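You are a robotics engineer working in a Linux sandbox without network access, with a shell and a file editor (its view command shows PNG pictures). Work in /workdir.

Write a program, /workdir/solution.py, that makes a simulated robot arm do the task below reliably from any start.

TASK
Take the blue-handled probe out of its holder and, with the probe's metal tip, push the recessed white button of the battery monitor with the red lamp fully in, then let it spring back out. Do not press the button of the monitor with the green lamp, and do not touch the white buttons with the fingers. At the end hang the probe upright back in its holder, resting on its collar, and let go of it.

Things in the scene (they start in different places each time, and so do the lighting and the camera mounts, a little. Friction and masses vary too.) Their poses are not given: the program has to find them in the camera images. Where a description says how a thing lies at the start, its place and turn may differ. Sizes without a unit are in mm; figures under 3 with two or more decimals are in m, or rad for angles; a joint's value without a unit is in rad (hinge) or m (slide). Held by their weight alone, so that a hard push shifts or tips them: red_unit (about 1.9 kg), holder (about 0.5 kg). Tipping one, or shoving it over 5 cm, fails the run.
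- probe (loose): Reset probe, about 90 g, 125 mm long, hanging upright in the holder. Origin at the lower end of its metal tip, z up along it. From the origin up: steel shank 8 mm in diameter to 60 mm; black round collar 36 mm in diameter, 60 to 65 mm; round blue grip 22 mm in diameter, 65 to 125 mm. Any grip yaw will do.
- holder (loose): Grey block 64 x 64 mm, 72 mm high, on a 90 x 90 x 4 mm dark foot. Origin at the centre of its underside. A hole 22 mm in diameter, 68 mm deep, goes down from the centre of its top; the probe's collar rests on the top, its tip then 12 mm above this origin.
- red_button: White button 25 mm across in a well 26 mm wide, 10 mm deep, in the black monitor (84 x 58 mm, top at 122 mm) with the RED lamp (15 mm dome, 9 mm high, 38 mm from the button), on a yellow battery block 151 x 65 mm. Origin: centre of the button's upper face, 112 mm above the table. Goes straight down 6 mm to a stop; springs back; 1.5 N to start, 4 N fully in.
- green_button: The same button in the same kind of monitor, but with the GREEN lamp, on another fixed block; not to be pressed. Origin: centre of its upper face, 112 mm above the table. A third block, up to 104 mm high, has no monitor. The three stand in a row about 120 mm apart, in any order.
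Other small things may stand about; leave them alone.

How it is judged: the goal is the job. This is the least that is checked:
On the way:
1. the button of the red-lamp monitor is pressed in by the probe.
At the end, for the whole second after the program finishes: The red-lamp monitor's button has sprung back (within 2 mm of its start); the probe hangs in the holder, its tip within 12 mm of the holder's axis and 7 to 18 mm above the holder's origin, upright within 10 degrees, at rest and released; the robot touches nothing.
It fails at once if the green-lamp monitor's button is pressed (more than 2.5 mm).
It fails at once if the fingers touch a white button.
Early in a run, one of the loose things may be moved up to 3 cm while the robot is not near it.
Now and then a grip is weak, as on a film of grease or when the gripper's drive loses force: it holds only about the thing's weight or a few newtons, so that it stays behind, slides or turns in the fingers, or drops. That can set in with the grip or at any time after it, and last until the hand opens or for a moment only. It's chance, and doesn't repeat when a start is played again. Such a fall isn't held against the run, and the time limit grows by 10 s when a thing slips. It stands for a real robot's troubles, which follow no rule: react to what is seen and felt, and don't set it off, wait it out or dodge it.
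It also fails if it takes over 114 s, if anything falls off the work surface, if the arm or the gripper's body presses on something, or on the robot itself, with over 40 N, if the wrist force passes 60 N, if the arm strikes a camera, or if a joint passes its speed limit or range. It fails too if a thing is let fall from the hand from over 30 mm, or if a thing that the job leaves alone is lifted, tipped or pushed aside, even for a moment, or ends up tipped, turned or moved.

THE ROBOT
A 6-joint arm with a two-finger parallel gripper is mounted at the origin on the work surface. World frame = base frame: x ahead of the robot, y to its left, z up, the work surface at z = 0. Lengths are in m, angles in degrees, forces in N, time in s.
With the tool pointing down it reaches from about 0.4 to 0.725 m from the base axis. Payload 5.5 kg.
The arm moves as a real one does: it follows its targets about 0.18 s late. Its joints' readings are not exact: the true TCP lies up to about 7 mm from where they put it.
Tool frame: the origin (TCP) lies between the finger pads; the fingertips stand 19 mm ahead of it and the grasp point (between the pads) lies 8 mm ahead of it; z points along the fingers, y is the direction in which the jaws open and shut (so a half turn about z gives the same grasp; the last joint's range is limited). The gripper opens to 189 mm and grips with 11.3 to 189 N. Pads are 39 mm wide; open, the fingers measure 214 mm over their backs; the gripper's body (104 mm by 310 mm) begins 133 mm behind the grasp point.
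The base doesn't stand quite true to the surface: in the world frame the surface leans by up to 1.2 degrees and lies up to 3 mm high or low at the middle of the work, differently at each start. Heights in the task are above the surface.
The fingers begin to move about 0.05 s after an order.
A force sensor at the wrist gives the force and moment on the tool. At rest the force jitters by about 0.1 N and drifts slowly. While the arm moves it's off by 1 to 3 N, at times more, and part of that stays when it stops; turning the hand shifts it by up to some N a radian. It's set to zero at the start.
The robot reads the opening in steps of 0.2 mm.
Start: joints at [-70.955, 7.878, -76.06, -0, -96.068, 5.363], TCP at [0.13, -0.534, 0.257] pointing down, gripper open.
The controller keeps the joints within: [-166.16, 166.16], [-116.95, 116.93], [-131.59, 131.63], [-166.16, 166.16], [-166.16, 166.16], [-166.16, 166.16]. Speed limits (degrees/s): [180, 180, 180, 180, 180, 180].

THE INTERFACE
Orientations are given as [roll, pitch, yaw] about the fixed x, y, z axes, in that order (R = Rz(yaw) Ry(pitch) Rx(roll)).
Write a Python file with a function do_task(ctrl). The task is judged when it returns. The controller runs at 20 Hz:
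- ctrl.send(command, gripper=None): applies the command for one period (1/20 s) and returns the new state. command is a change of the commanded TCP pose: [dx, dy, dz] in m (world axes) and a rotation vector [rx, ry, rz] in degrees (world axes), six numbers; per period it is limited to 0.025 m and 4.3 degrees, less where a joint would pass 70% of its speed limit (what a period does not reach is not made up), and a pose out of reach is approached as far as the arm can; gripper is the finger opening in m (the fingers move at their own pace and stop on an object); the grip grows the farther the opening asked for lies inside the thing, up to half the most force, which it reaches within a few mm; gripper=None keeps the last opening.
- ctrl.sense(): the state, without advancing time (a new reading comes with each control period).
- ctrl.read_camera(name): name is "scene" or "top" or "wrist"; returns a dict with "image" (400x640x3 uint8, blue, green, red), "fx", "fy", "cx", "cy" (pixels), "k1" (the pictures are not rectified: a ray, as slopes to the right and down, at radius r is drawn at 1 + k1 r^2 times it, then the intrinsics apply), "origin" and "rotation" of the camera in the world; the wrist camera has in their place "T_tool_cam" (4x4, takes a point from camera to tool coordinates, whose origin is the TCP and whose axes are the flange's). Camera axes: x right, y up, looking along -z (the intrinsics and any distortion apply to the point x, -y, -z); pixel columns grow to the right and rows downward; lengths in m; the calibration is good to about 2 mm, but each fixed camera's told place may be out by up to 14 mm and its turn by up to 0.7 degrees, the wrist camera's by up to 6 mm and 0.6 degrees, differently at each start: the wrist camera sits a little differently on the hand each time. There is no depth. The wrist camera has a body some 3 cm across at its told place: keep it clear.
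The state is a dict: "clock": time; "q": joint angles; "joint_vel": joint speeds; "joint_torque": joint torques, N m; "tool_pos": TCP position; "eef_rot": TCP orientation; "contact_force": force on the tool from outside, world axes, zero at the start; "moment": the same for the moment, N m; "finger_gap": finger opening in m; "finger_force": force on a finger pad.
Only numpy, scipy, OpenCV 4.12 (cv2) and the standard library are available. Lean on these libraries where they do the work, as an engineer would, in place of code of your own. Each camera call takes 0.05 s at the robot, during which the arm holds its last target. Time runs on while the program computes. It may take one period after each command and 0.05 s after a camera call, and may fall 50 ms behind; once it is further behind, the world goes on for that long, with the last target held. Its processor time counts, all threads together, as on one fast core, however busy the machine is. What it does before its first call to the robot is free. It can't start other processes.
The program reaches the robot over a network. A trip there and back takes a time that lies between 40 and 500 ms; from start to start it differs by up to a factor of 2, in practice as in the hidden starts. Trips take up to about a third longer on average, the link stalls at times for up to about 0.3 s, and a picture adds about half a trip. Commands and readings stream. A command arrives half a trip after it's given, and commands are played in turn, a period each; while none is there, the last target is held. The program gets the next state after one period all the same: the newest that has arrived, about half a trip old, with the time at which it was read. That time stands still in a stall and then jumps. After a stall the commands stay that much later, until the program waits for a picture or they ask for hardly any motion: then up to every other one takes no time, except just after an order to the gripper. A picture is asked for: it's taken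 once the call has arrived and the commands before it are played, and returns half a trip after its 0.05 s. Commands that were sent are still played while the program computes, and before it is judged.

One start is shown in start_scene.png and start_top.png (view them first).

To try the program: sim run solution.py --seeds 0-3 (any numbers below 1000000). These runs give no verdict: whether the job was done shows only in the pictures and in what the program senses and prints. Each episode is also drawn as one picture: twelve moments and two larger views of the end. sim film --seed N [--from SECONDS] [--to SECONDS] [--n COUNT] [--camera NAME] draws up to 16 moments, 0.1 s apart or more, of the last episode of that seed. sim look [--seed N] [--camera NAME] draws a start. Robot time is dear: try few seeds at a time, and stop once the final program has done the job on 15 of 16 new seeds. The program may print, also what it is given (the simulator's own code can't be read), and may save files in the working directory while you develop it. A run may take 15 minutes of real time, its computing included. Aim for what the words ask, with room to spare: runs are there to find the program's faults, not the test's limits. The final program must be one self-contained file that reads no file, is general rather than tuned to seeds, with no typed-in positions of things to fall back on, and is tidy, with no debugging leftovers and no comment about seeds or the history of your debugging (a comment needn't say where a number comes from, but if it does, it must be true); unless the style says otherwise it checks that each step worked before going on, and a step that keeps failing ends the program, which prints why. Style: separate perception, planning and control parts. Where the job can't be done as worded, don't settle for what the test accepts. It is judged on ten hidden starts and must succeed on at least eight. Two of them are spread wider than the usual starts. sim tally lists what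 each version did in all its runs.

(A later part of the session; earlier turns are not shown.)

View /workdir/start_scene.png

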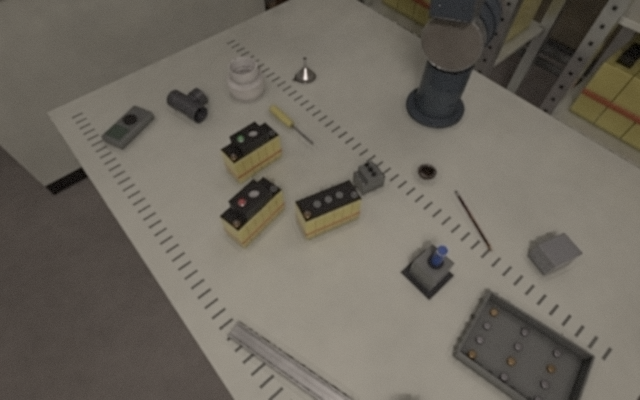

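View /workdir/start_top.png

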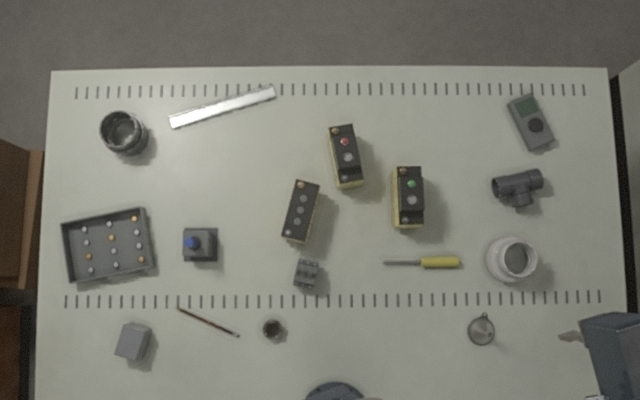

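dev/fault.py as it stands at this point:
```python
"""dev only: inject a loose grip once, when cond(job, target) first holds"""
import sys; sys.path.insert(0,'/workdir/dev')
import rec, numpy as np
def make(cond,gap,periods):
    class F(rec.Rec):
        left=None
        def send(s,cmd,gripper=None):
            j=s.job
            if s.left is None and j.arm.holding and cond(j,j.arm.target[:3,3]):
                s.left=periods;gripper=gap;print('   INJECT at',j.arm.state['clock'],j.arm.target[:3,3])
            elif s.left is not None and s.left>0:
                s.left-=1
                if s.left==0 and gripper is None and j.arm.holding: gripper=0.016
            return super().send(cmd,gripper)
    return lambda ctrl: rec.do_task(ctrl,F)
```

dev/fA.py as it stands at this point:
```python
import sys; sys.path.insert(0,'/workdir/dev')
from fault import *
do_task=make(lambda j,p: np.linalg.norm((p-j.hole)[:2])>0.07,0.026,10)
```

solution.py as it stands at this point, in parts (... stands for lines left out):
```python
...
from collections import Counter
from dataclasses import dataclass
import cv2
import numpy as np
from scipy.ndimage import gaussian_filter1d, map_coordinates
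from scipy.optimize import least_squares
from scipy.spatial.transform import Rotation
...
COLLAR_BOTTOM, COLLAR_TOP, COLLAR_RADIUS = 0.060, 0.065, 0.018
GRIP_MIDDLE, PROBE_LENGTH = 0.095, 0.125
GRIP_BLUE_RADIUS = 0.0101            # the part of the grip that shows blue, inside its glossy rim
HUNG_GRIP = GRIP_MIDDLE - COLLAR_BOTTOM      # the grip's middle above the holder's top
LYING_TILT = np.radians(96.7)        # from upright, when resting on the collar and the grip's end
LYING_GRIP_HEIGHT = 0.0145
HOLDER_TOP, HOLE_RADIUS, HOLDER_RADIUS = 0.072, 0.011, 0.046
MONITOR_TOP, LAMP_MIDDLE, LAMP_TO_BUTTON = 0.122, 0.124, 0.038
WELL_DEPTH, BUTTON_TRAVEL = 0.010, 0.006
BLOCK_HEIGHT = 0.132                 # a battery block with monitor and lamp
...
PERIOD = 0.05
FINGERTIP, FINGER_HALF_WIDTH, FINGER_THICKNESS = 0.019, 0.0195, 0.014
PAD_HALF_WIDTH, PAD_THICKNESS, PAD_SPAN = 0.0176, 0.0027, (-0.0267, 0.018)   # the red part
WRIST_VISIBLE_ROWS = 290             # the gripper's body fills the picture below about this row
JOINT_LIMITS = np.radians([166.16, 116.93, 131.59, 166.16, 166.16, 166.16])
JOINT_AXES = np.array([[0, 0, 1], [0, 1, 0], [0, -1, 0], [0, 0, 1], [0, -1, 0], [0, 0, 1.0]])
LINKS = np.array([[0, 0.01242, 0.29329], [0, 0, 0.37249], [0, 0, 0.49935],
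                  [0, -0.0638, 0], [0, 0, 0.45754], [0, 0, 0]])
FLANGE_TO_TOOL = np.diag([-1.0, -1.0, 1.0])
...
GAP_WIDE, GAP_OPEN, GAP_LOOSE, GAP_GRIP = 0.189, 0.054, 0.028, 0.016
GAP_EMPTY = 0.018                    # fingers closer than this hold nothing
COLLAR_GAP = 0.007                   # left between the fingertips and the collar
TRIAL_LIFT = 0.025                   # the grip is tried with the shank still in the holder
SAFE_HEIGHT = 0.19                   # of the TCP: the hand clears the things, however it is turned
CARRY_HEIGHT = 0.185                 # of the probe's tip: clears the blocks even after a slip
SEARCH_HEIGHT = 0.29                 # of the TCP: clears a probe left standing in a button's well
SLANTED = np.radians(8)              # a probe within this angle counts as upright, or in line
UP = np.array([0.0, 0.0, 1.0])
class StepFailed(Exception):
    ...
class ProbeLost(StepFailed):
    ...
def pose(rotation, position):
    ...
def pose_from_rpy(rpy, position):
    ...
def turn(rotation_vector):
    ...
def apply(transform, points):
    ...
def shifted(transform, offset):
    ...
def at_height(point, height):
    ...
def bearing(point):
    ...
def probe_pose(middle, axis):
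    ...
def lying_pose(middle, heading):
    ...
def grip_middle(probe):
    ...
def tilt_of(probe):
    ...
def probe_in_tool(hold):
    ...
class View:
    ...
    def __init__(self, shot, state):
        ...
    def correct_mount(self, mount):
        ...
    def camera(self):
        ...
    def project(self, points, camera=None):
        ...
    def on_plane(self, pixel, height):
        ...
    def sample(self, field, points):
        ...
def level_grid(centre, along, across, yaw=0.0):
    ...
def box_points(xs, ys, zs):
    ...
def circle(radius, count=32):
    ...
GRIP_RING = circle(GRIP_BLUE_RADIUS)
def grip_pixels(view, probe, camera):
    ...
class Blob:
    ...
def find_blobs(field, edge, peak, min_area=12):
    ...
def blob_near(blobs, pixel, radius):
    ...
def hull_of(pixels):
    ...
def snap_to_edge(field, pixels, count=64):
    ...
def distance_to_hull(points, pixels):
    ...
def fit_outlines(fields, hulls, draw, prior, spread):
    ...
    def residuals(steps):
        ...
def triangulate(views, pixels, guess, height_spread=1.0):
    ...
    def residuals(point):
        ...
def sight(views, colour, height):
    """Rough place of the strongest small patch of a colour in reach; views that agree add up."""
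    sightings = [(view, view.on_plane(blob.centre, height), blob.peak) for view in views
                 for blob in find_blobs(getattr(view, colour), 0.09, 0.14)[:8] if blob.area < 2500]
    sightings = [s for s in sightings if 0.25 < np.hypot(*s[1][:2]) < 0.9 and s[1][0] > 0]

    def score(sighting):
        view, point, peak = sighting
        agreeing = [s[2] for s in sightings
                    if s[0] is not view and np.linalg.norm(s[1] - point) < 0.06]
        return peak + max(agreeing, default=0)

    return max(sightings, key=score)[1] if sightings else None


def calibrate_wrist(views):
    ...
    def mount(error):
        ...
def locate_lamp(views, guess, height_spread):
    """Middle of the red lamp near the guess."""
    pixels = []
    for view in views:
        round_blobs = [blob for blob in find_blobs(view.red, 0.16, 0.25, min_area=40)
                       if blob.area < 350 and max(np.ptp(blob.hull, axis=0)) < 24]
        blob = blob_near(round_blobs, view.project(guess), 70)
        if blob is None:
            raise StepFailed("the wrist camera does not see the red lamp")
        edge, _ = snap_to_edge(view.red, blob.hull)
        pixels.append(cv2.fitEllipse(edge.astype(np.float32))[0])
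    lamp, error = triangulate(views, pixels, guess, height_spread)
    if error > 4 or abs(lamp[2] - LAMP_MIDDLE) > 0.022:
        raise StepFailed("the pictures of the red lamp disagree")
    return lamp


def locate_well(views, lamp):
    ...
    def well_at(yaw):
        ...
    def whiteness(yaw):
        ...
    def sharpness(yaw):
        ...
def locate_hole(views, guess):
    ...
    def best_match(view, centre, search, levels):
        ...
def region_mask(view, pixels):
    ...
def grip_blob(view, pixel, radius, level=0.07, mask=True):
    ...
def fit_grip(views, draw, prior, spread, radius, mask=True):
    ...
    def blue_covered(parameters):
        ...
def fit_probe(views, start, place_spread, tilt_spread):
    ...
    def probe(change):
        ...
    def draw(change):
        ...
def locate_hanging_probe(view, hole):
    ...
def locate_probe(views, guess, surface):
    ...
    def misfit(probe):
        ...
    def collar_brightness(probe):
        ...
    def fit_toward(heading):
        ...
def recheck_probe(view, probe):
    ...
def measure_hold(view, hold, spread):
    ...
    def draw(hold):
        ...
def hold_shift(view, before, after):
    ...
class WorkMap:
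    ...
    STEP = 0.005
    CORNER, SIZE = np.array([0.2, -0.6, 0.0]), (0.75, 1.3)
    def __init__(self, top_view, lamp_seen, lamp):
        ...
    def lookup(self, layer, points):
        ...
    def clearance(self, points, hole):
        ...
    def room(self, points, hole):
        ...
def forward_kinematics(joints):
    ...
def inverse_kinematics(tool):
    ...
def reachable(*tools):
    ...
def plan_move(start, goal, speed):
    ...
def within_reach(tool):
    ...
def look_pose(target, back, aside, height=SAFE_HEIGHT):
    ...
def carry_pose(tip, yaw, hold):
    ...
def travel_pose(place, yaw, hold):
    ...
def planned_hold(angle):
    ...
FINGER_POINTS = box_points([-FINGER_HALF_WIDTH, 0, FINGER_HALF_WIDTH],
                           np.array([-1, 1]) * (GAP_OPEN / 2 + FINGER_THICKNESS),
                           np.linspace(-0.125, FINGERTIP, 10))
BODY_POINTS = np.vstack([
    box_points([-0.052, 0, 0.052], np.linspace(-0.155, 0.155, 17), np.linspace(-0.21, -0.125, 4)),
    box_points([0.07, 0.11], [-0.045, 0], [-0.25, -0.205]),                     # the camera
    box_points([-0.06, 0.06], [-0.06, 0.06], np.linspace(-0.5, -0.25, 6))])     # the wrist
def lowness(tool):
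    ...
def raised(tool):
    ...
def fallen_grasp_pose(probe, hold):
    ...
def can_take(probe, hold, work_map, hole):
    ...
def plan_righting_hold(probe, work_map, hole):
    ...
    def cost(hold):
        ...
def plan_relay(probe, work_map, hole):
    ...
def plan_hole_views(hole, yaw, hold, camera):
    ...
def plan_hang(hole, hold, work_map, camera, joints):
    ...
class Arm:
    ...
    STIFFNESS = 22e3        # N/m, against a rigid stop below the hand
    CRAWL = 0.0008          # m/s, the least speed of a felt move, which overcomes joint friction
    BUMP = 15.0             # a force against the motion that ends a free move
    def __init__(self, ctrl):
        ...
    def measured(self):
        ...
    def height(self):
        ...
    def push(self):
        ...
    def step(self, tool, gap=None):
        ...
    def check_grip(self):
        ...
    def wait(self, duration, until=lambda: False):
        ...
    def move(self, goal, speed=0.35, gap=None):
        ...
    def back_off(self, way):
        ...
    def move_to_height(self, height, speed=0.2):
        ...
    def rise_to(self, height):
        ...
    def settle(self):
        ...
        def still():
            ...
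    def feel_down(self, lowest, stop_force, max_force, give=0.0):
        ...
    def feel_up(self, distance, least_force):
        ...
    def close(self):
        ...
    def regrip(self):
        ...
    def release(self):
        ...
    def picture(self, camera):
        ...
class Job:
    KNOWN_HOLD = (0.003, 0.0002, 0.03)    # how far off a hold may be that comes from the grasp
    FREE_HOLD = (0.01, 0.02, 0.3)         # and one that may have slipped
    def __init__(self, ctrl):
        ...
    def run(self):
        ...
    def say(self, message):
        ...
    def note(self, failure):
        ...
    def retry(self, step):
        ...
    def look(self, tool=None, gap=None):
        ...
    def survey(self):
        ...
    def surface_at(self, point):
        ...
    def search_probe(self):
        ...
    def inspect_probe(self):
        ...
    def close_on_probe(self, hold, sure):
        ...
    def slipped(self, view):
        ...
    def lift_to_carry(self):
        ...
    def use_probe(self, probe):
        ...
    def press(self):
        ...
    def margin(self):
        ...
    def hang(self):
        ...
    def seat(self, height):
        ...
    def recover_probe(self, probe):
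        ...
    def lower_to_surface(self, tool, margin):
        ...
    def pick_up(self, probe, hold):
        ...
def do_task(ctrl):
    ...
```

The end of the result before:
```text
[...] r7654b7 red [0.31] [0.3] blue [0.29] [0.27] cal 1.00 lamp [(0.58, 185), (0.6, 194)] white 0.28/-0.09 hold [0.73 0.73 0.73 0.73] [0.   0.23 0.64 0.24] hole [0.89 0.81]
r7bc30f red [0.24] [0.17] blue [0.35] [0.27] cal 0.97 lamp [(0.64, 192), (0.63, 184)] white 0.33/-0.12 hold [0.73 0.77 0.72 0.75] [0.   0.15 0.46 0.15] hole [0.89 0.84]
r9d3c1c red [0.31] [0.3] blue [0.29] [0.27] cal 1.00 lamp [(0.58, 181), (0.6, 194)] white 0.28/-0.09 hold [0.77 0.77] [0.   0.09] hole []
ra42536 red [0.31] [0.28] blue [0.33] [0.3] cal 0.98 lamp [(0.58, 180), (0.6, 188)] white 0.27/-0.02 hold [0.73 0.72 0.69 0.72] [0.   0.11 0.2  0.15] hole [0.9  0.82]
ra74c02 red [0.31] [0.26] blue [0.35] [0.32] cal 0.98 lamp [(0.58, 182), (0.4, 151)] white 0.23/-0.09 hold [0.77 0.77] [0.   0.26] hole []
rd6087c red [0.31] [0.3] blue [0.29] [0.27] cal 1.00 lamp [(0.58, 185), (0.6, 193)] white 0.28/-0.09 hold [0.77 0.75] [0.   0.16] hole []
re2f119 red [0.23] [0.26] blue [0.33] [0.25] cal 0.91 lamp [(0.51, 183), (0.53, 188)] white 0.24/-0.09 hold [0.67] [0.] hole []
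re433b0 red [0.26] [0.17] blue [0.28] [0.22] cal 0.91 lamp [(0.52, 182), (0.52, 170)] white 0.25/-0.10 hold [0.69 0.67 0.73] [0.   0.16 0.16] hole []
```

```bash
cd /workdir; python3 - <<'E'
s=open('solution.py').read()
def rep(a,b,n=1):
    global s
    assert s.count(a)==n,(s.count(a),a)
    s=s.replace(a,b)
rep("find_blobs(view.red, 0.16, 0.25, min_area=40)","find_blobs(view.red, 0.12, 0.18, min_area=40)")
rep('''    sightings = [(view, view.on_plane(blob.centre, height), blob.peak) for view in views
                 for blob in find_blobs(getattr(view, colour), 0.09, 0.14)[:8] if blob.area < 2500]
''','''    least = {"red": 0.11, "blue": 0.14}[colour]
    sightings = [(view, view.on_plane(blob.centre, height), blob.peak) for view in views
                 for blob in find_blobs(getattr(view, colour), 0.09, least)[:8] if blob.area < 2500]
''')
open('solution.py','w').write(s)
E
sed -n '1,130p' solution.py; echo ...; sed -n '/^# Planning/,$p' solution.py | head -330; awk 'length>105' solution.py | wc -l; wc -l solution.py
```

```bash
cd /workdir; sed -n '/^class Job/,$p' solution.py
```

```text
"""Press the red-lamp monitor's button with the reset probe, then hang the probe up again.

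Perception turns pictures into poses, planning turns poses into hand poses and joint paths,
control plays them and feels for contact, and the job at the end strings them together.
Lengths are in m, angles in rad and forces in N. Poses are 4x4 matrices.
"""
from collections import Counter
from dataclasses import dataclass

import cv2
import numpy as np
from scipy.ndimage import gaussian_filter1d, map_coordinates
from scipy.optimize import least_squares
from scipy.spatial.transform import Rotation

# The things. Heights on the probe count from its tip.
COLLAR_BOTTOM, COLLAR_TOP, COLLAR_RADIUS = 0.060, 0.065, 0.018
GRIP_MIDDLE, PROBE_LENGTH = 0.095, 0.125
GRIP_BLUE_RADIUS = 0.0101            # the part of the grip that shows blue, inside its glossy rim
HUNG_GRIP = GRIP_MIDDLE - COLLAR_BOTTOM      # the grip's middle above the holder's top
LYING_TILT = np.radians(96.7)        # from upright, when resting on the collar and the grip's end
LYING_GRIP_HEIGHT = 0.0145
HOLDER_TOP, HOLE_RADIUS, HOLDER_RADIUS = 0.072, 0.011, 0.046
MONITOR_TOP, LAMP_MIDDLE, LAMP_TO_BUTTON = 0.122, 0.124, 0.038
WELL_DEPTH, BUTTON_TRAVEL = 0.010, 0.006
BLOCK_HEIGHT = 0.132                 # a battery block with monitor and lamp

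# The robot.
PERIOD = 0.05
FINGERTIP, FINGER_HALF_WIDTH, FINGER_THICKNESS = 0.019, 0.0195, 0.014
PAD_HALF_WIDTH, PAD_THICKNESS, PAD_SPAN = 0.0176, 0.0027, (-0.0267, 0.018)   # the red part
WRIST_VISIBLE_ROWS = 290             # the gripper's body fills the picture below about this row
JOINT_LIMITS = np.radians([166.16, 116.93, 131.59, 166.16, 166.16, 166.16])
JOINT_AXES = np.array([[0, 0, 1], [0, 1, 0], [0, -1, 0], [0, 0, 1], [0, -1, 0], [0, 0, 1.0]])
LINKS = np.array([[0, 0.01242, 0.29329], [0, 0, 0.37249], [0, 0, 0.49935],
                  [0, -0.0638, 0], [0, 0, 0.45754], [0, 0, 0]])
FLANGE_TO_TOOL = np.diag([-1.0, -1.0, 1.0])

# How the job is done.
GAP_WIDE, GAP_OPEN, GAP_LOOSE, GAP_GRIP = 0.189, 0.054, 0.028, 0.016
GAP_EMPTY = 0.018                    # fingers closer than this hold nothing
COLLAR_GAP = 0.007                   # left between the fingertips and the collar
TRIAL_LIFT = 0.025                   # the grip is tried with the shank still in the holder
SAFE_HEIGHT = 0.19                   # of the TCP: the hand clears the things, however it is turned
CARRY_HEIGHT = 0.185                 # of the probe's tip: clears the blocks even after a slip
SEARCH_HEIGHT = 0.29                 # of the TCP: clears a probe left standing in a button's well
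SLANTED = np.radians(8)              # a probe within this angle counts as upright, or in line
UP = np.array([0.0, 0.0, 1.0])


class StepFailed(Exception):
    """A step did not work; the message says why."""


class ProbeLost(StepFailed):
    """The probe is no longer between the fingers."""


def pose(rotation, position):
    matrix = np.eye(4)
    matrix[:3, :3], matrix[:3, 3] = rotation, position
    return matrix


def pose_from_rpy(rpy, position):
    return pose(Rotation.from_euler("xyz", rpy, degrees=True).as_matrix(), position)


def turn(rotation_vector):
    return cv2.Rodrigues(np.asarray(rotation_vector, float))[0]


def apply(transform, points):
    return np.asarray(points) @ transform[:3, :3].T + transform[:3, 3]


def shifted(transform, offset):
    return pose(transform[:3, :3], transform[:3, 3] + offset)


def at_height(point, height):
    return np.array([point[0], point[1], height])


def bearing(point):
    return np.arctan2(point[1], point[0])


def probe_pose(middle, axis):
    """Probe frame, with its origin at the tip, from its grip's middle and its axis.

    The x axis points upward, or away from the robot's base if the probe is nearly upright.
    """
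    tilt = np.arctan2(np.hypot(*axis[:2]), axis[2])
    rotation = turn(UP * bearing(-axis)) @ turn([0, -tilt, 0])
    if tilt < SLANTED:
        rotation = rotation @ turn(UP * (bearing(middle) - bearing(-axis)))
    return pose(rotation, middle - GRIP_MIDDLE * rotation[:, 2])


def lying_pose(middle, heading):
    """The probe lying on a level surface with its grip's end toward a heading."""
    return probe_pose(middle, turn(UP * heading) @ [np.sin(LYING_TILT), 0, np.cos(LYING_TILT)])


def grip_middle(probe):
    return apply(probe, UP * GRIP_MIDDLE)


def tilt_of(probe):
    return np.arccos(np.clip(probe[2, 2], -1, 1))


def probe_in_tool(hold):
    """Probe frame in the tool frame. A hold is (x, z of the grip's middle, angle about y)."""
    rotation = turn([0, hold[2], 0]) @ turn([np.pi, 0, 0])
    return pose(rotation, np.array([hold[0], 0, hold[1]]) - GRIP_MIDDLE * rotation[:, 2])


# ======================================================================================
# Perception
# ======================================================================================

class View:
    """A picture, balanced so that the work surface is 1 in every colour, and its camera."""

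    def __init__(self, shot, state):
        self.matrix = np.array([[shot["fx"], 0, shot["cx"]], [0, shot["fy"], shot["cy"]], [0, 0, 1]])
        self.k1 = shot["k1"]
        self.gap = state["finger_gap"]
...
# Planning
# ======================================================================================

def forward_kinematics(joints):
    rotation, position = np.eye(3), np.zeros(3)
    for axis, angle, link in zip(JOINT_AXES, joints, LINKS):
        rotation = rotation @ turn(axis * angle)
        position = position + rotation @ link
    return pose(rotation @ FLANGE_TO_TOOL, position)


def inverse_kinematics(tool):
    """Elbow-up joint angles for a tool pose, clear of limits and singularities, or None."""
    upper, fore = LINKS[1, 2], LINKS[2, 2]
    wrist = tool[:3, 3] - LINKS[4, 2] * tool[:3, 2] - LINKS[0, 2] * UP
    flange = tool[:3, :3] @ FLANGE_TO_TOOL
    offset = np.zeros(3)
    for _ in range(30):      # closed form but for the wrist's sideways offset, which is iterated
        point = wrist - offset
        reach = np.sqrt(max(point[:2] @ point[:2] - LINKS[0, 1] ** 2, 0))
        cosine = (reach ** 2 + point[2] ** 2 - upper ** 2 - fore ** 2) / (2 * upper * fore)
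        elbow = np.arccos(min(max(cosine, -1), 1))
        base = bearing(point) - np.arctan2(LINKS[0, 1], reach)
        shoulder = (np.arctan2(reach, point[2])
                    - np.arctan2(fore * np.sin(elbow), upper + fore * np.cos(elbow)))
        forearm = turn(UP * base) @ turn([0, shoulder + elbow, 0])
        hand = forearm.T @ flange
        roll = np.arctan2(hand[1, 2], hand[0, 2])
        previous, offset = offset, forearm @ turn(UP * roll) @ LINKS[3]
        if abs(offset - previous).max() < 1e-6:
            break
    else:
        return None
    bend = np.arccos(min(max(hand[2, 2], -1), 1))
    joints = np.array([base, shoulder, -elbow, roll, -bend, np.arctan2(hand[2, 1], -hand[2, 0])])
    usable = (np.all(abs(joints) < JOINT_LIMITS - np.radians(4)) and elbow > np.radians(12)
              and np.radians(20) < bend < np.radians(135))
    return joints if usable else None


def reachable(*tools):
    return all(inverse_kinematics(tool) is not None for tool in tools)


def plan_move(start, goal, speed):
    """One tool pose per period: the TCP goes straight while the hand turns as the joints allow."""
    first, last = inverse_kinematics(start), inverse_kinematics(goal)
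    if first is None or last is None:
        raise StepFailed(f"the hand cannot reach {np.round(goal[:3, 3], 3)} as needed")
    line = goal[:3, 3] - start[:3, 3]
    length = np.linalg.norm(line)
    knots = np.linspace(0, 1, 2 + int(length / 0.02 + abs(last - first).max() / 0.15))
    path = np.array([first + (last - first) * knot for knot in knots])
    straight = [inverse_kinematics(pose(forward_kinematics(joints)[:3, :3], start[:3, 3] + line * knot))
                for joints, knot in zip(path, knots)]
    if all(joints is not None for joints in straight):
        path = np.array(straight)
    turns = Rotation.from_matrix([forward_kinematics(joints)[:3, :3] for joints in path])
    turn_rate = (turns[1:] * turns[:-1].inv()).magnitude().max() / knots[1]
    joint_rate = abs(np.diff(path, axis=0)).max() / knots[1]
    duration = max(1.5 * length / speed, np.sqrt(6 * length / 1.2), 0.2,
                   1.5 * turn_rate / np.radians(75), 1.5 * joint_rate / np.radians(100))
    time = np.linspace(0, 1, int(np.ceil(duration / PERIOD)) + 1)[1:]
    progress = time ** 2 * (3 - 2 * time)
    return [forward_kinematics(joints) for joints in
            np.column_stack([np.interp(progress, knots, column) for column in path.T])]


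def within_reach(tool):
    """A pose high above the things, lowered a little where the arm's reach calls for it."""
    tools = [shifted(tool, -UP * drop) for drop in (0, 0.015, 0.03)]
    return next((tool for tool in tools if reachable(tool)), tool)


def look_pose(target, back, aside, height=SAFE_HEIGHT):
    """Hand pointing down near a target, drawn back toward the base so the fingers don't hide it."""
    rotation = turn(UP * bearing(target)) @ turn([np.pi, 0, 0])
    return pose(rotation, at_height(target, height) + rotation @ [-back, aside, 0])


def carry_pose(tip, yaw, hold):
    """Tool pose that holds the probe upright with its tip at a point."""
    return pose(turn(UP * yaw), tip) @ np.linalg.inv(probe_in_tool(hold))


def travel_pose(place, yaw, hold):
    return within_reach(carry_pose(at_height(place, CARRY_HEIGHT), yaw, hold))


def planned_hold(angle):
    """The hold with the fingers at an angle to the probe, clear of its collar and what it lies on."""
    slant = abs(angle)
    height = COLLAR_TOP + COLLAR_GAP + FINGER_HALF_WIDTH * np.sin(slant)
    offset = (FINGER_HALF_WIDTH * abs(np.cos(slant)) - 0.0095) * min(1, slant / np.radians(45))
    axes = probe_in_tool([0, 0, angle])[:3, :3]
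    middle = UP * FINGERTIP - axes @ [np.sign(angle) * offset, 0, height - GRIP_MIDDLE]
    return np.array([middle[0], middle[2], angle])


FINGER_POINTS = box_points([-FINGER_HALF_WIDTH, 0, FINGER_HALF_WIDTH],
                           np.array([-1, 1]) * (GAP_OPEN / 2 + FINGER_THICKNESS),
                           np.linspace(-0.125, FINGERTIP, 10))
BODY_POINTS = np.vstack([
    box_points([-0.052, 0, 0.052], np.linspace(-0.155, 0.155, 17), np.linspace(-0.21, -0.125, 4)),
    box_points([0.07, 0.11], [-0.045, 0], [-0.25, -0.205]),                     # the camera
    box_points([-0.06, 0.06], [-0.06, 0.06], np.linspace(-0.5, -0.25, 6))])     # the wrist


def lowness(tool):
    """How far the hand's body dips into the height at which small things may stand about."""
    return max(0.0, 0.105 - apply(tool, BODY_POINTS)[:, 2].min())


def raised(tool):
    """The pose from which to come down on a grasp, and to which to lift."""
    return shifted(tool, UP * max(SAFE_HEIGHT - tool[2, 3], 0.07))


def fallen_grasp_pose(probe, hold):
    """Tool pose that takes a fallen probe from above; holds of negative angle are half-turned."""
    roll = pose(turn(UP * np.pi * (hold[2] < 0)), np.zeros(3))
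    return probe @ roll @ np.linalg.inv(probe_in_tool(hold))


def can_take(probe, hold, work_map, hole):
    tool = fallen_grasp_pose(probe, hold)
    on_a_thing = grip_middle(probe)[2] > 0.06
    points = BODY_POINTS if on_a_thing else np.vstack([BODY_POINTS, FINGER_POINTS])
    return work_map.clearance(apply(tool, points), hole) > 0.008 and reachable(tool, raised(tool))


def plan_righting_hold(probe, work_map, hole):
    """A hold in which a fallen probe can be both picked up and hung up, or None.

    The hand leans toward the grip's end, with its camera on the tip's side, so that the turn
    which stands the probe up is shared between the two and the hand's body stays high in both.
    """
    def cost(hold):
        return (lowness(fallen_grasp_pose(probe, hold)) + 0.002 * abs(hold[2])
                + lowness(carry_pose(hole - UP * COLLAR_BOTTOM, 0, hold)))

    angles = np.unique(np.maximum(tilt_of(probe) - np.radians(np.arange(10, 50, 3)), 0.001))
    angles = np.r_[angles[angles < np.radians(72)], -angles[angles < np.radians(25)]]
    holds = sorted((planned_hold(angle) for angle in angles), key=cost)
    return next((hold for hold in holds if can_take(probe, hold, work_map, hole)), None)


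def plan_relay(probe, work_map, hole):
    """For a probe that can't be righted from where it lies: a hold, and a better way to lay it."""
    holds = [planned_hold(side * (tilt_of(probe) - lean))
             for lean in np.radians([0, 10, 20]) for side in (1, -1)]
    holds = [hold for hold in holds if can_take(probe, hold, work_map, hole)]
    height = hole[2] - HOLDER_TOP + LYING_GRIP_HEIGHT
    length = np.outer(np.linspace(0, PROBE_LENGTH, 6), UP)
    places = [lying_pose(at_height(cell, height), bearing(cell) + np.radians(heading))
              for cell in work_map.cells[::6, ::6].reshape(-1, 3)
              if 0.45 < np.hypot(*cell[:2]) < 0.65 and np.linalg.norm(cell[:2] - hole[:2]) < 0.3
              for heading in (-130, -100, 100, 130)]
    rooms = [work_map.room(apply(place, length), hole) for place in places]
    for index in np.argsort(rooms)[::-1][:40]:
        place = places[index]
        hold = next((hold for hold in holds if can_take(place, hold, work_map, hole)), None)
        if rooms[index] > 0.04 and hold is not None and plan_righting_hold(place, work_map, hole) is not None:
            return hold, place
    raise StepFailed("the fallen probe lies where the hand cannot safely take it")


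def plan_hole_views(hole, yaw, hold, camera):
    """Carry poses from which the hole shows beyond the fingertips: two if it shows at a slant."""
    sides = (0.0,) if abs(hold[2]) < SLANTED else (-0.05, 0.05)
    for shift in sorted(np.arange(-0.3, 0.3, 0.03), key=lambda shift: abs(shift + 0.04)):
        tools = [travel_pose(hole + turn(UP * yaw) @ [shift, side, 0], yaw, hold)
                 for side in sides]
        if all(40 < camera.project(hole, tool @ camera.mount)[1] < 185 for tool in tools):
            return tools
    raise StepFailed("there is no way to see the holder's hole past the probe")


def plan_hang(hole, hold, work_map, camera, joints):
    """The yaw at which to hang the probe up, and the poses from which to look at the hole first."""
    if abs(hold[2]) < SLANTED:
        return bearing(hole), plan_hole_views(hole, bearing(hole), hold, camera)
    options = []
    for yaw in np.radians(np.arange(0, 360, 15)):
        tool = carry_pose(hole - UP * COLLAR_BOTTOM, yaw, hold)
        seated = inverse_kinematics(tool)
        room = work_map.clearance(apply(tool, BODY_POINTS), hole)
        if seated is not None and room > 0.008:
            options.append((abs(seated - joints).max() + 50 * max(0, 0.04 - room), yaw))
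    for _, yaw in sorted(options):
        looks = plan_hole_views(hole, yaw, hold, camera)
        if reachable(*looks, carry_pose(hole + UP * 0.09, yaw, hold)):
            return yaw, looks
    raise StepFailed("the probe cannot be brought upright over its holder in this hold")


# ======================================================================================
# Control
# ======================================================================================

class Arm:
    """Streams tool poses to the robot and watches the grip and the wrist force meanwhile."""
    STIFFNESS = 22e3        # N/m, against a rigid stop below the hand
    CRAWL = 0.0008          # m/s, the least speed of a felt move, which overcomes joint friction
    BUMP = 15.0             # a force against the motion that ends a free move

    def __init__(self, ctrl):
        self.ctrl = ctrl
        self.state = ctrl.sense()
        self.target = self.measured
        self.holding = False
        self.sag = 0.0          # how far the TCP reads above its target when at rest
        self.rest_force = np.zeros(3)

    @property
    def measured(self):
        return pose_from_rpy(self.state["eef_rot"], self.state["tool_pos"])

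    @property
    def height(self):
        """The target height that matches where the TCP was last read to be."""
        return self.state["tool_pos"][2] - self.sag

    @property
    def push(self):
        """Upward force on the tool since the arm last settled in the open."""
        return self.state["contact_force"][2] - self.rest_force[2]

    def step(self, tool, gap=None):
        rotation = Rotation.from_matrix(tool[:3, :3] @ self.target[:3, :3].T).as_rotvec(degrees=True)
        self.state = self.ctrl.send(np.r_[tool[:3, 3] - self.target[:3, 3], rotation], gripper=gap)
        self.target = tool
        self.check_grip()

    def check_grip(self):
        if self.holding and self.state["finger_gap"] < GAP_EMPTY:
            self.holding = False
            raise ProbeLost("the probe slipped out of the fingers")

    def wait(self, duration, until=lambda: False):
        for _ in range(round(duration / PERIOD)):
            if until():
                return True
            self.step(self.target)
        return until()

    def move(self, goal, speed=0.35, gap=None):
        start, force = self.target, self.state["contact_force"]
        way = goal[:3, 3] - start[:3, 3]
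        way = way / (np.linalg.norm(way) + 1e-9)
        for tool in plan_move(start, goal, speed):
            self.step(tool, gap)
            gap = None
            if min(force @ way, 0) - self.state["contact_force"] @ way > self.BUMP:
                self.back_off(way)
                raise StepFailed("the hand ran into something")

    def back_off(self, way):
        """Return quickly to a little before the place at which a move met something."""
        offset = self.state["tool_pos"] - 0.01 * way - self.target[:3, 3]
        count = int(np.linalg.norm(offset) / 0.015) + 1
        for _ in range(count):
            self.step(shifted(self.target, offset / count))

    def move_to_height(self, height, speed=0.2):
        self.move(shifted(self.target, UP * (height - self.target[2, 3])), speed)

    def rise_to(self, height):
        if self.target[2, 3] < height - 0.002:
            self.move_to_height(height)

    def settle(self):
        """Wait for the arm to stand still, then note its sag and the force sensor's offset."""
        states = {}

        def still():
            states[self.state["clock"]] = self.state
            places = np.array([state["tool_pos"] for state in list(states.values())[-4:]])
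            return (len(places) == 4 and np.ptp(places, axis=0).max() < 0.00015
                    and np.linalg.norm(places[-1] - self.target[:3, 3]) < 0.002)

        self.wait(0.25)
        if not self.wait(2.5, still):
            self.target = self.measured
            raise StepFailed("the arm did not get to where it was sent")
        self.sag = self.state["tool_pos"][2] - self.target[2, 3]
        self.rest_force = np.mean([state["contact_force"] for state in list(states.values())[-4:]], axis=0)

    def feel_down(self, lowest, stop_force, max_force, give=0.0):
        """Go down until the push passes stop_force (returns the height) or to `lowest` (None).

        Beyond a crawl, the target leads the last reading by no more than the arm yields at
        max_force plus any give in the thing below, so late readings don't make a hard hit.
        """
        lead = max_force / self.STIFFNESS + give
        while True:
            if self.push > stop_force:
                return self.height
            if self.height < lowest + 0.0003:
                return None
            if self.target[2, 3] < lowest - 0.004:
                raise StepFailed("the arm made no headway while feeling its way down")
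            room = self.target[2, 3] - max(self.height - lead, lowest - 0.0003)
            self.step(shifted(self.target, -UP * np.clip(room, self.CRAWL * PERIOD, 0.0005)))

    def feel_up(self, distance, least_force):
        """Go up slowly; returns the greatest height at which something still pushed from below."""
        start, followed_to = self.height, self.height
        for _ in range(round(5 / PERIOD)):
            if self.height > start + distance:
                break
            if self.push > least_force:
                followed_to = max(followed_to, self.height)
            self.step(shifted(self.target, UP * 0.0004))
        return followed_to

    def close(self):
        for gap in np.linspace(self.state["finger_gap"], GAP_GRIP, 9)[1:]:
            self.step(self.target, gap)

    def regrip(self):
        """Take a fresh grip on a probe that is pinned from below against the fingertips."""
        self.step(self.target, GAP_LOOSE)
        self.wait(0.3)
        self.step(self.target, GAP_GRIP)
        self.wait(0.3)

    def release(self):
        self.holding = False
        self.step(self.target, GAP_OPEN)
5
1232 solution.py
```

```text
class Job:
    KNOWN_HOLD = (0.003, 0.0002, 0.03)    # how far off a hold may be that comes from the grasp
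    FREE_HOLD = (0.01, 0.02, 0.3)         # and one that may have slipped

    def __init__(self, ctrl):
        self.arm = Arm(ctrl)
        self.home = self.arm.target
        self.camera = None                # a wrist view, which carries the calibrated mount
        self.work_map = None
        self.lamp = self.well = self.hole = self.probe_guess = None
        self.hold = None                  # the best estimate of the probe's place in the fingers
        self.hold_as_seen = None          # the same from the picture alone, to notice slips by
        self.hold_is_sure = False         # taken from the holder and not slipped since
        self.pressed = False
        self.failures = Counter()

    def run(self):
        self.retry(self.survey)
        while True:
            probe, hanging = self.retry(self.inspect_probe)
            if hanging and self.pressed:
                self.say("done: the button was pressed and the probe hangs in its holder")
                return
            try:
                if hanging:
                    self.use_probe(probe)
                else:
                    self.recover_probe(probe)
            except StepFailed as failure:
                if self.arm.holding:
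                    raise
                self.arm.release()
                self.arm.rise_to(SAFE_HEIGHT)
                self.note(failure)

    def say(self, message):
        print(f"[{self.arm.state['clock']:5.1f} s] {message}")

    def note(self, failure):
        """Report a failure, and pass it on if it keeps coming."""
        self.failures[str(failure)] += 1
        if self.failures[str(failure)] >= 3:
            raise failure
        self.say(failure)

    def retry(self, step):
        while True:
            try:
                return step()
            except ProbeLost:
                raise
            except StepFailed as failure:
                self.note(failure)

    def look(self, tool=None, gap=None):
        if tool is not None:
            self.arm.move(tool, gap=gap)
        view = self.arm.picture("wrist")
        if self.camera:
            view.correct_mount(self.camera.mount)
        return view

    # ---- finding things

    def survey(self):
        """Find the lamp and the probe roughly, then calibrate and find the button from close by."""
        self.arm.move(self.home, gap=GAP_WIDE)
        fixed = [self.arm.picture("top"), self.arm.picture("scene")]
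        lamp_seen = sight(fixed, "red", LAMP_MIDDLE)
        self.probe_guess = sight(fixed, "blue", HOLDER_TOP + HUNG_GRIP)
        if lamp_seen is None:
            raise StepFailed("the fixed cameras do not see the red lamp")
        views = [self.look(look_pose(lamp_seen, 0.09, aside)) for aside in (0.08, -0.04)]
        mount = calibrate_wrist(views)
        for view in views:
            view.correct_mount(mount)
        self.camera = views[0]
        self.lamp = locate_lamp(views, lamp_seen, 1.0)
        self.well = locate_well(views, self.lamp)
        self.work_map = WorkMap(fixed[0], lamp_seen, self.lamp)
        self.say(f"red button's well at {np.round(self.well, 4)}")

    def surface_at(self, point):
        """Height of the work surface, between what the holder and the monitor show of it."""
        span = (self.well - self.hole)[:2]
        share = (point - self.hole)[:2] @ span / (span @ span)
        return np.interp(share, [0, 1], [self.hole[2] - HOLDER_TOP, self.well[2] - MONITOR_TOP])

    def search_probe(self):
        """Rough place of a probe that has got away, from whichever camera sees it."""
        arm = self.arm
        arm.move(within_reach(shifted(arm.target, UP * (SEARCH_HEIGHT - arm.target[2, 3]))), gap=GAP_WIDE)
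        for camera in ("wrist", "scene", "top"):
            place = sight([self.look() if camera == "wrist" else arm.picture(camera)], "blue", 0.08)
            if place is not None:
                return place
        arm.move(shifted(self.home, UP * (SEARCH_HEIGHT - self.home[2, 3])))
        place = sight([arm.picture("top"), arm.picture("scene")], "blue", 0.08)
        if place is None:
            raise StepFailed("no camera sees the probe")
        return place

    def inspect_probe(self):
        """The probe's pose, seen by the wrist camera, and whether it hangs in the holder."""
        guess, self.probe_guess = self.probe_guess, None
        if guess is None:
            guess = self.search_probe()
            tools = [within_reach(look_pose(guess, 0.07, aside, SEARCH_HEIGHT)) for aside in (0.08, -0.04)]
            views = [self.look(tools[0])]
        else:
            tools = [look_pose(guess, 0.04, aside) for aside in (0.07, -0.03)]
            views = [self.look(tools[0], GAP_OPEN)]
        probe = None if self.hole is None else locate_hanging_probe(views[0], self.hole)
        if probe is not None:
            return probe, True
        views.append(self.look(tools[1]))
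        probe = locate_probe(views, guess, 0.0 if self.hole is None else self.surface_at(guess))
        middle, tilt = grip_middle(probe), tilt_of(probe)
        self.say(f"probe's grip at {np.round(middle, 4)}, {np.degrees(tilt):.0f} degrees from upright")
        top, tolerance = (HOLDER_TOP, 0.02) if self.hole is None else (self.hole[2], 0.006)
        if tilt < SLANTED and abs(middle[2] - HUNG_GRIP - top) < tolerance:
            self.hole = middle - UP * HUNG_GRIP
            return probe, True
        if self.hole is None:
            raise StepFailed("the probe does not hang in its holder")
        return probe, False

    # ---- holding the probe

    def close_on_probe(self, hold, sure):
        arm = self.arm
        arm.close()
        view = self.look()
        if not GAP_EMPTY < view.gap < GAP_LOOSE:
            raise ProbeLost("the fingers did not close on the probe's grip")
        known = measure_hold(view, hold, self.KNOWN_HOLD)
        self.hold = hold if known is None else known
        seen = measure_hold(view, self.hold, self.FREE_HOLD)
        self.hold_as_seen = self.hold if seen is None else seen
        self.hold_is_sure = sure
        arm.holding = True
        self.say(f"holding the probe, {abs(np.degrees(self.hold[2])):.0f} degrees to the fingers")

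    def slipped(self, view):
        """Whether the probe has moved in the fingers since the last look; keeps the hold current."""
        self.arm.check_grip()
        seen = measure_hold(view, self.hold_as_seen, self.FREE_HOLD)
        if seen is None:
            self.say("the probe's grip does not show clearly between the fingers; going by feel")
            self.hold_is_sure = False
        if seen is None or hold_shift(view, self.hold_as_seen, seen) < 1.5:
            return False
        change = seen - self.hold_as_seen
        self.hold, self.hold_as_seen, self.hold_is_sure = self.hold + change, seen, False
        self.say(f"the probe has moved {1000 * np.hypot(*change[:2]):.0f} mm and "
                 f"{np.degrees(change[2]):.0f} degrees in the fingers")
        return True

    def lift_to_carry(self):
        tip = (self.arm.target @ probe_in_tool(self.hold))[:3, 3]
        self.arm.rise_to(travel_pose(tip, bearing(tip), self.hold)[2, 3])

    def use_probe(self, probe):
        """Take the probe from its holder, press the button if the grip holds, and hang it up."""
        arm, hold = self.arm, planned_hold(0.0)
        tool = carry_pose(grip_middle(probe) - UP * GRIP_MIDDLE, bearing(probe[:3, 3]), hold)
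        arm.move(shifted(tool, UP * 0.07), gap=GAP_OPEN)
        arm.move(tool, speed=0.12)
        arm.wait(0.2)
        self.close_on_probe(hold, sure=True)
        arm.move(shifted(tool, UP * TRIAL_LIFT))
        if self.slipped(self.look()):
            self.seat(tool[2, 3] + self.hold[1] - hold[1])
            self.note(StepFailed("the grip was too weak to lift the probe"))
            return
        self.lift_to_carry()
        try:
            self.press()
        except ProbeLost:
            raise
        except StepFailed as failure:
            setback = failure
        else:
            setback = None
        self.lift_to_carry()
        self.retry(self.hang)
        if setback:
            self.note(setback)

    # ---- pressing

    def press(self):
        arm, yaw = self.arm, bearing(self.well)
        view = self.look(travel_pose(self.well - turn(UP * yaw)[:, 0] * 0.05, yaw, self.hold))
        if self.slipped(view):
            raise StepFailed("the grip was too weak to press with")
        lamp = locate_lamp([view], self.lamp, 0.0001)
        moved = np.linalg.norm(lamp - self.lamp) > 0.003
        self.lamp, self.well = lamp, locate_well([view], lamp) if moved else self.well + lamp - self.lamp

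        arm.move(carry_pose(self.well + UP * 0.025, yaw, self.hold), speed=0.15)
        mouth = carry_pose(self.well, yaw, self.hold)[2, 3]
        arm.move_to_height(mouth + 0.004, speed=0.06)
        arm.settle()
        if arm.feel_down(mouth - 0.003, 4.0, 44.0) is not None:
            raise StepFailed("the probe's tip missed the button's well")
        touch = arm.feel_down(mouth - WELL_DEPTH - 0.008, 1.0, 44.0, give=0.002)
        if touch is None:
            raise StepFailed("the probe's tip did not find the button")
        arm.move_to_height(min(arm.target[2, 3], touch - BUTTON_TRAVEL + 0.001))
        stop = arm.feel_down(touch - BUTTON_TRAVEL - 0.0015, 7.0, 20.0)
        if stop is None:
            self.say("the probe is sliding in the fingers; pushing on until they meet its collar")
            stop = arm.feel_down(mouth - WELL_DEPTH - BUTTON_TRAVEL - COLLAR_GAP - 0.008, 7.0, 36.0)
            self.hold_is_sure = False
            if stop is not None:
                arm.regrip()
        if stop is None or touch - stop < BUTTON_TRAVEL - 0.002:
            raise StepFailed("the button's travel and stop were not felt")
        rebound = arm.feel_up(BUTTON_TRAVEL, 0.8) - stop
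        if rebound < BUTTON_TRAVEL / 3:
            raise StepFailed("the button did not follow the tip back out")
        self.pressed = True
        self.say(f"pressed: first touch {1000 * (mouth - touch):.1f} mm down the well, stop "
                 f"{1000 * (touch - stop):.1f} mm further, rebound felt for {1000 * rebound:.1f} mm")

    # ---- hanging up

    @property
    def margin(self):
        """How far off the height of the probe's tip may be."""
        return 0.0015 if self.hold_is_sure else 0.005

    def hang(self):
        """Find the hole afresh, feel the tip into it and seat the probe."""
        arm = self.arm
        yaw, looks = plan_hang(self.hole, self.hold, self.work_map, self.camera,
                               inverse_kinematics(arm.target))
        views = [self.look(tool) for tool in looks]
        self.slipped(views[-1])
        hole = locate_hole(views, self.hole)
        if len(views) == 1:
            self.hole = hole
        if abs(self.hold[2]) > SLANTED:
            arm.move(carry_pose(hole + UP * 0.09, yaw, self.hold))
        mouth = carry_pose(hole, yaw, self.hold)[2, 3]
        for miss in (0.0, 0.007, -0.007):       # along the pads the hold is least certain
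            aim = hole + turn(UP * yaw)[:, 0] * miss
            arm.move(carry_pose(aim + UP * 0.035, yaw, self.hold), speed=0.15)
            arm.move_to_height(mouth + self.margin + 0.001, speed=0.08)
            arm.settle()
            if arm.feel_down(mouth - self.margin - 0.001, 4.0, 44.0) is None:
                self.slipped(self.look())
                self.seat(carry_pose(hole - UP * COLLAR_BOTTOM, yaw, self.hold)[2, 3])
                return
            arm.move_to_height(mouth + 0.035)
        arm.move_to_height(mouth + 0.09)
        raise StepFailed("the probe's tip missed the holder's hole")

    def seat(self, height):
        """Lower the probe in the hole until its collar rests, near a TCP height, and let go."""
        arm = self.arm
        arm.move_to_height(min(height + self.margin, arm.target[2, 3]), speed=0.08)
        felt = arm.feel_down(height - self.margin - 0.001, 3.0, 20.0 if self.hold_is_sure else 30.0)
        arm.release()
        self.say("let go of the probe in the holder" + (", its collar felt to rest" if felt else ""))
        arm.rise_to(SAFE_HEIGHT)
        self.probe_guess = self.hole + UP * HUNG_GRIP

    # ---- picking up a fallen probe

    def recover_probe(self, probe):
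        """Put a fallen probe back in its holder, first laying it another way if need be."""
        arm = self.arm
        hold = plan_righting_hold(probe, self.work_map, self.hole)
        if hold is None:
            hold, place = plan_relay(probe, self.work_map, self.hole)
            self.pick_up(probe, hold)
            tool = fallen_grasp_pose(place, hold)
            arm.move(raised(tool))
            floor = self.lower_to_surface(tool, 0.005)
            arm.release()
            arm.rise_to(SAFE_HEIGHT)
            probe = place if floor is None else shifted(place, UP * (floor - tool[2, 3]))
            hold = plan_righting_hold(place, self.work_map, self.hole)
        self.pick_up(probe, hold)
        self.retry(self.hang)

    def lower_to_surface(self, tool, margin):
        """Feel down past a tool pose; returns the height at which something was met, if any."""
        self.arm.move(shifted(tool, UP * margin), speed=0.15)
        self.arm.settle()
        return self.arm.feel_down(tool[2, 3] - 0.009, 3.0, 28.0)

    def pick_up(self, probe, hold):
        arm = self.arm
        tool = fallen_grasp_pose(probe, hold)
        above = raised(tool)
        if above[2, 3] > SAFE_HEIGHT + 0.03:      # the probe stands tall: come over it from higher
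            above = within_reach(shifted(above, UP * 0.03))
        arm.move(above, gap=GAP_OPEN)
        probe = recheck_probe(self.look(shifted(tool, UP * 0.05)), probe)
        tool = fallen_grasp_pose(probe, hold)
        arm.move(shifted(tool, UP * 0.035), speed=0.1)
        if tilt_of(probe) > np.radians(85):
            floor = self.lower_to_surface(tool, 0.003)
            if floor is not None:       # friction in the joints swallows a short move back
                arm.move_to_height(floor + 0.015)
                arm.move_to_height(floor + 0.003)
        else:
            arm.move(tool, speed=0.04)
        arm.wait(0.2)
        self.close_on_probe(hold, sure=False)
        arm.rise_to(raised(tool)[2, 3])


def do_task(ctrl):
    job = Job(ctrl)
    try:
        job.run()
    except StepFailed as failure:
        job.say(f"giving up: {failure}")
```

```bash
cd /workdir; python3 - <<'E'
s=open('solution.py').read()
def rep(a,b,n=1):
    global s
    assert s.count(a)==n,(s.count(a),a)
    s=s.replace(a,b)
def between(a,b,new):
    global s
    i=s.index(a);j=s.index(b,i) if b else len(s);s=s[:i]+new+s[j:]
rep('''    """A step did not work; the message says why."""
''','''    """A step did not work; the message says why. It ends the job once it has come `limit` times."""

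    def __init__(self, message, limit=3):
        super().__init__(message)
        self.limit = limit
''')
rep("self.failures[str(failure)] >= 3","self.failures[str(failure)] >= failure.limit")
rep('''were not felt")''','''were not felt", limit=2)''')
rep('''tip back out")''','''tip back out", limit=2)''')
rep('''        self.probe_guess = sight(fixed, "blue", HOLDER_TOP + HUNG_GRIP)
        if lamp_seen''','''        if lamp_seen''')
rep('''        self.say(f"red button's well''','''        probe_seen = sight(fixed, "blue", HOLDER_TOP + HUNG_GRIP)
        self.probe_guess = None if probe_seen is None else probe_seen + self.lamp - lamp_seen
        self.say(f"red button's well''')
between('''        guess, self.probe_guess = self.probe_guess, None''','''        middle, tilt = grip''','''        guess, self.probe_guess = self.probe_guess, None
        lost = guess is None
        if lost:
            guess = self.search_probe()
        height, back, gap = (SEARCH_HEIGHT, 0.07, GAP_WIDE) if lost else (SAFE_HEIGHT, 0.04, GAP_OPEN)

        def look_from(aside):
            return self.look(within_reach(look_pose(guess, back, aside, height)), gap)

        view = look_from(0.075)
        probe = None if self.hole is None else locate_hanging_probe(view, self.hole)
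        if probe is not None:
            return probe, True
        seen = sight([view], "blue", guess[2])
        if seen is not None and np.linalg.norm(seen - guess) > 0.6 * back:
            guess = seen
            view = look_from(0.075)
        surface = 0.0 if self.hole is None else self.surface_at(guess)
        probe = locate_probe([view, look_from(-0.035)], guess, surface)
''')
rep('''        moved = np.linalg.norm(lamp - self.lamp) > 0.003
        self.lamp, self.well = lamp, locate_well([view], lamp) if moved else self.well + lamp - self.lamp
''','''        shift, self.lamp = lamp - self.lamp, lamp
        self.well = locate_well([view], lamp) if np.linalg.norm(shift) > 0.003 else self.well + shift
''')
rep('''        try:
            self.press()
        except ProbeLost:
            raise
        except StepFailed as failure:
            setback = failure
        else:
            setback = None
''','''        setback = None
        try:
            self.press()
        except ProbeLost:
            raise
        except StepFailed as failure:
            setback = failure
''')
rep('''        arm.move(within_reach(shifted(arm.target, UP * (SEARCH_HEIGHT - arm.target[2, 3]))), gap=GAP_WIDE)
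''','''        arm.move(within_reach(lifted_to(arm.target, SEARCH_HEIGHT)), gap=GAP_WIDE)
''')
rep("arm.move(shifted(self.home, UP * (SEARCH_HEIGHT - self.home[2, 3])))","arm.move(lifted_to(self.home, SEARCH_HEIGHT))")
rep("self.move(shifted(self.target, UP * (height - self.target[2, 3])), speed)","self.move(lifted_to(self.target, height), speed)")
rep("return shifted(tool, UP * max(SAFE_HEIGHT - tool[2, 3], 0.07))","return lifted_to(tool, max(SAFE_HEIGHT, tool[2, 3] + 0.07))")
rep('''def bearing(point):''','''def lifted_to(transform, height):
    return pose(transform[:3, :3], at_height(transform[:3, 3], height))


def bearing(point):''')
rep('''        place = places[index]
        hold = next((hold for hold in holds if can_take(place, hold, work_map, hole)), None)
        if rooms[index] > 0.04 and hold is not None and plan_righting_hold(place, work_map, hole) is not None:
            return hold, place
''','''        place = places[index]
        if rooms[index] > 0.04:
            hold = next((hold for hold in holds if can_take(place, hold, work_map, hole)), None)
            if hold is not None and plan_righting_hold(place, work_map, hole) is not None:
                return hold, place
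''')
rep('''        tools = [travel_pose(hole + turn(UP * yaw) @ [shift, side, 0], yaw, hold)
                 for side in sides]''','''        tools = [travel_pose(hole + turn(UP * yaw) @ [shift, side, 0], yaw, hold) for side in sides]''')
rep('''        self.rest_force = np.mean([state["contact_force"] for state in list(states.values())[-4:]], axis=0)
''','''        self.rest_force = np.mean(recent("contact_force"), axis=0)
''')
rep('''        def still():
            states[self.state["clock"]] = self.state
            places = np.array([state["tool_pos"] for state in list(states.values())[-4:]])
''','''        def recent(key):
            return np.array([state[key] for state in list(states.values())[-4:]])

        def still():
            states[self.state["clock"]] = self.state
            places = recent("tool_pos")
''')
rep('''    def lower_to_surface(self, tool, margin):
        """Feel down past a tool pose; returns the height at which something was met, if any."""
        self.arm.move(shifted(tool, UP * margin), speed=0.15)''','''    def lower_to_surface(self, tool, early):
        """Feel down past a tool pose; returns the height at which something was met, if any."""
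        self.arm.move(shifted(tool, UP * early), speed=0.15)''')
rep('''    def pick_up(self, probe, hold):
''','''    def pick_up(self, probe, hold):
        """Take a fallen probe in the planned hold and lift it clear."""
''')
rep('''    def press(self):
''','''    def press(self):
        """Feel the tip into the well, push the button to its stop and let it come back out."""
''')
rep('''    def close_on_probe(self, hold, sure):
''','''    def close_on_probe(self, hold, sure):
        """Close the fingers, check that they hold the grip and note how it sits in them."""
''')
open('solution.py','w').write(s)
E
grep -c "" solution.py; grep -n "^def \|^class " solution.py | awk -F'[ (:]' '{print $3}' | sort | uniq -d; python3 -m pyflakes solution.py 2>&1 | head
cat > dev/fE.py <<'E'
import sys; sys.path.insert(0,'/workdir/dev')
from fault import *
do_task=make(lambda j,p: np.linalg.norm((p-j.well)[:2])<0.01 and j.arm.height<j.well[2]+0.084 and j.arm.push>1.2,0.0235,10**6)
E
sim run dev/fE.py --seeds 11; sim run dev/fA.py --seeds 12-13
```

```text
1252
seed 11: stopped at 92.53 s: the arm or the gripper's body pressed on something with over 40 N (92.53 s, 0.95 s of it while the program computed)
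  peaks (forces smoothed over 0.04 s; joint_speed as a share of its limit): {'wrist_N': 44.9, 'joint_speed': 0.4}
  printed:
    [  5.9 s] red button's well at [ 0.4936 -0.0999  0.1241]
    [  9.4 s] probe's grip at [0.4461 0.1373 0.1058], 1 degrees from upright
    [ 12.6 s] holding the probe, 0 degrees to the fingers
       INJECT at 24.325 [ 0.49170861 -0.10004651  0.20056729]
    [ 28.0 s] the probe is sliding in the fingers; pushing on until they meet its collar
    [ 37.3 s] the probe's grip does not show clearly between the fingers; going by feel
    [ 44.2 s] the probe's grip does not show clearly between the fingers; going by feel
    [ 51.0 s] let go of the probe in the holder
    [ 51.8 s] the button's travel and stop were not felt
    [ 58.3 s] probe's grip at [ 0.719  -0.1649  0.0165], 97 degrees from upright
    [ 68.4 s] holding the probe, 96 degrees to the fingers
    [ 87.8 s] holding the probe, 63 degrees to the fingers
    /workdir/data/ra44283.pkl
seed 11 drawn, picture: /workdir/pics/film_20_11.png
1 run
seed 12: ran (81.35 s, 1.33 s of it while the program computed)
  peaks (forces smoothed over 0.04 s; joint_speed as a share of its limit): {'wrist_N': 55.84, 'joint_speed': 0.42}
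  printed:
    [  6.3 s] red button's well at [ 0.5681 -0.03    0.1296]
    [  9.4 s] probe's grip at [0.527 0.134 0.111], 1 degrees from upright
    [ 12.7 s] holding the probe, 0 degrees to the fingers
       INJECT at 15.7 [0.52242665 0.0533507  0.27599495]
    [ 17.7 s] the probe slipped out of the fingers
    [ 22.1 s] probe's grip at [0.5257 0.0774 0.0657], 48 degrees from upright
    [ 29.8 s] holding the probe, 2 degrees to the fingers
    [ 46.6 s] let go of the probe in the holder, its collar felt to rest
    [ 52.2 s] holding the probe, 0 degrees to the fingers
    [ 66.3 s] pressed: first touch 11.1 mm down the well, stop 6.0 mm further, rebound felt for 5.8 mm
    [ 77.6 s] let go of the probe in the holder, its collar felt to rest
    [ 79.8 s] done: the button was pressed and the probe hangs in its holder
    /workdir/data/rfaa97c.pkl
seed 13: stopped at 75.11 s: the force at the wrist passed 60 N (75.11 s, 1.18 s of it while the program computed)
  peaks (forces smoothed over 0.04 s; joint_speed as a share of its limit): {'wrist_N': 63.08, 'joint_speed': 0.42}
  printed:
    [  7.0 s] red button's well at [ 0.5713 -0.0542  0.1269]
    [ 11.0 s] probe's grip at [0.495  0.1851 0.1128], 0 degrees from upright
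    [ 14.4 s] holding the probe, 0 degrees to the fingers
       INJECT at 17.4583 [0.50303603 0.11458894 0.27597567]
    [ 20.1 s] the probe slipped out of the fingers
    [ 25.5 s] probe's grip at [0.3648 0.1179 0.0198], 97 degrees from upright
    [ 38.1 s] holding the probe, 95 degrees to the fingers
    [ 58.1 s] holding the probe, 59 degrees to the fingers
    [ 65.2 s] the probe has moved 30 mm and -36 degrees in the fingers
    /workdir/data/r6cb4d7.pkl
seed 12 drawn, picture: /workdir/pics/film_22_12.png
seed 13 drawn, picture: /workdir/pics/film_22_13.png
2 run
```

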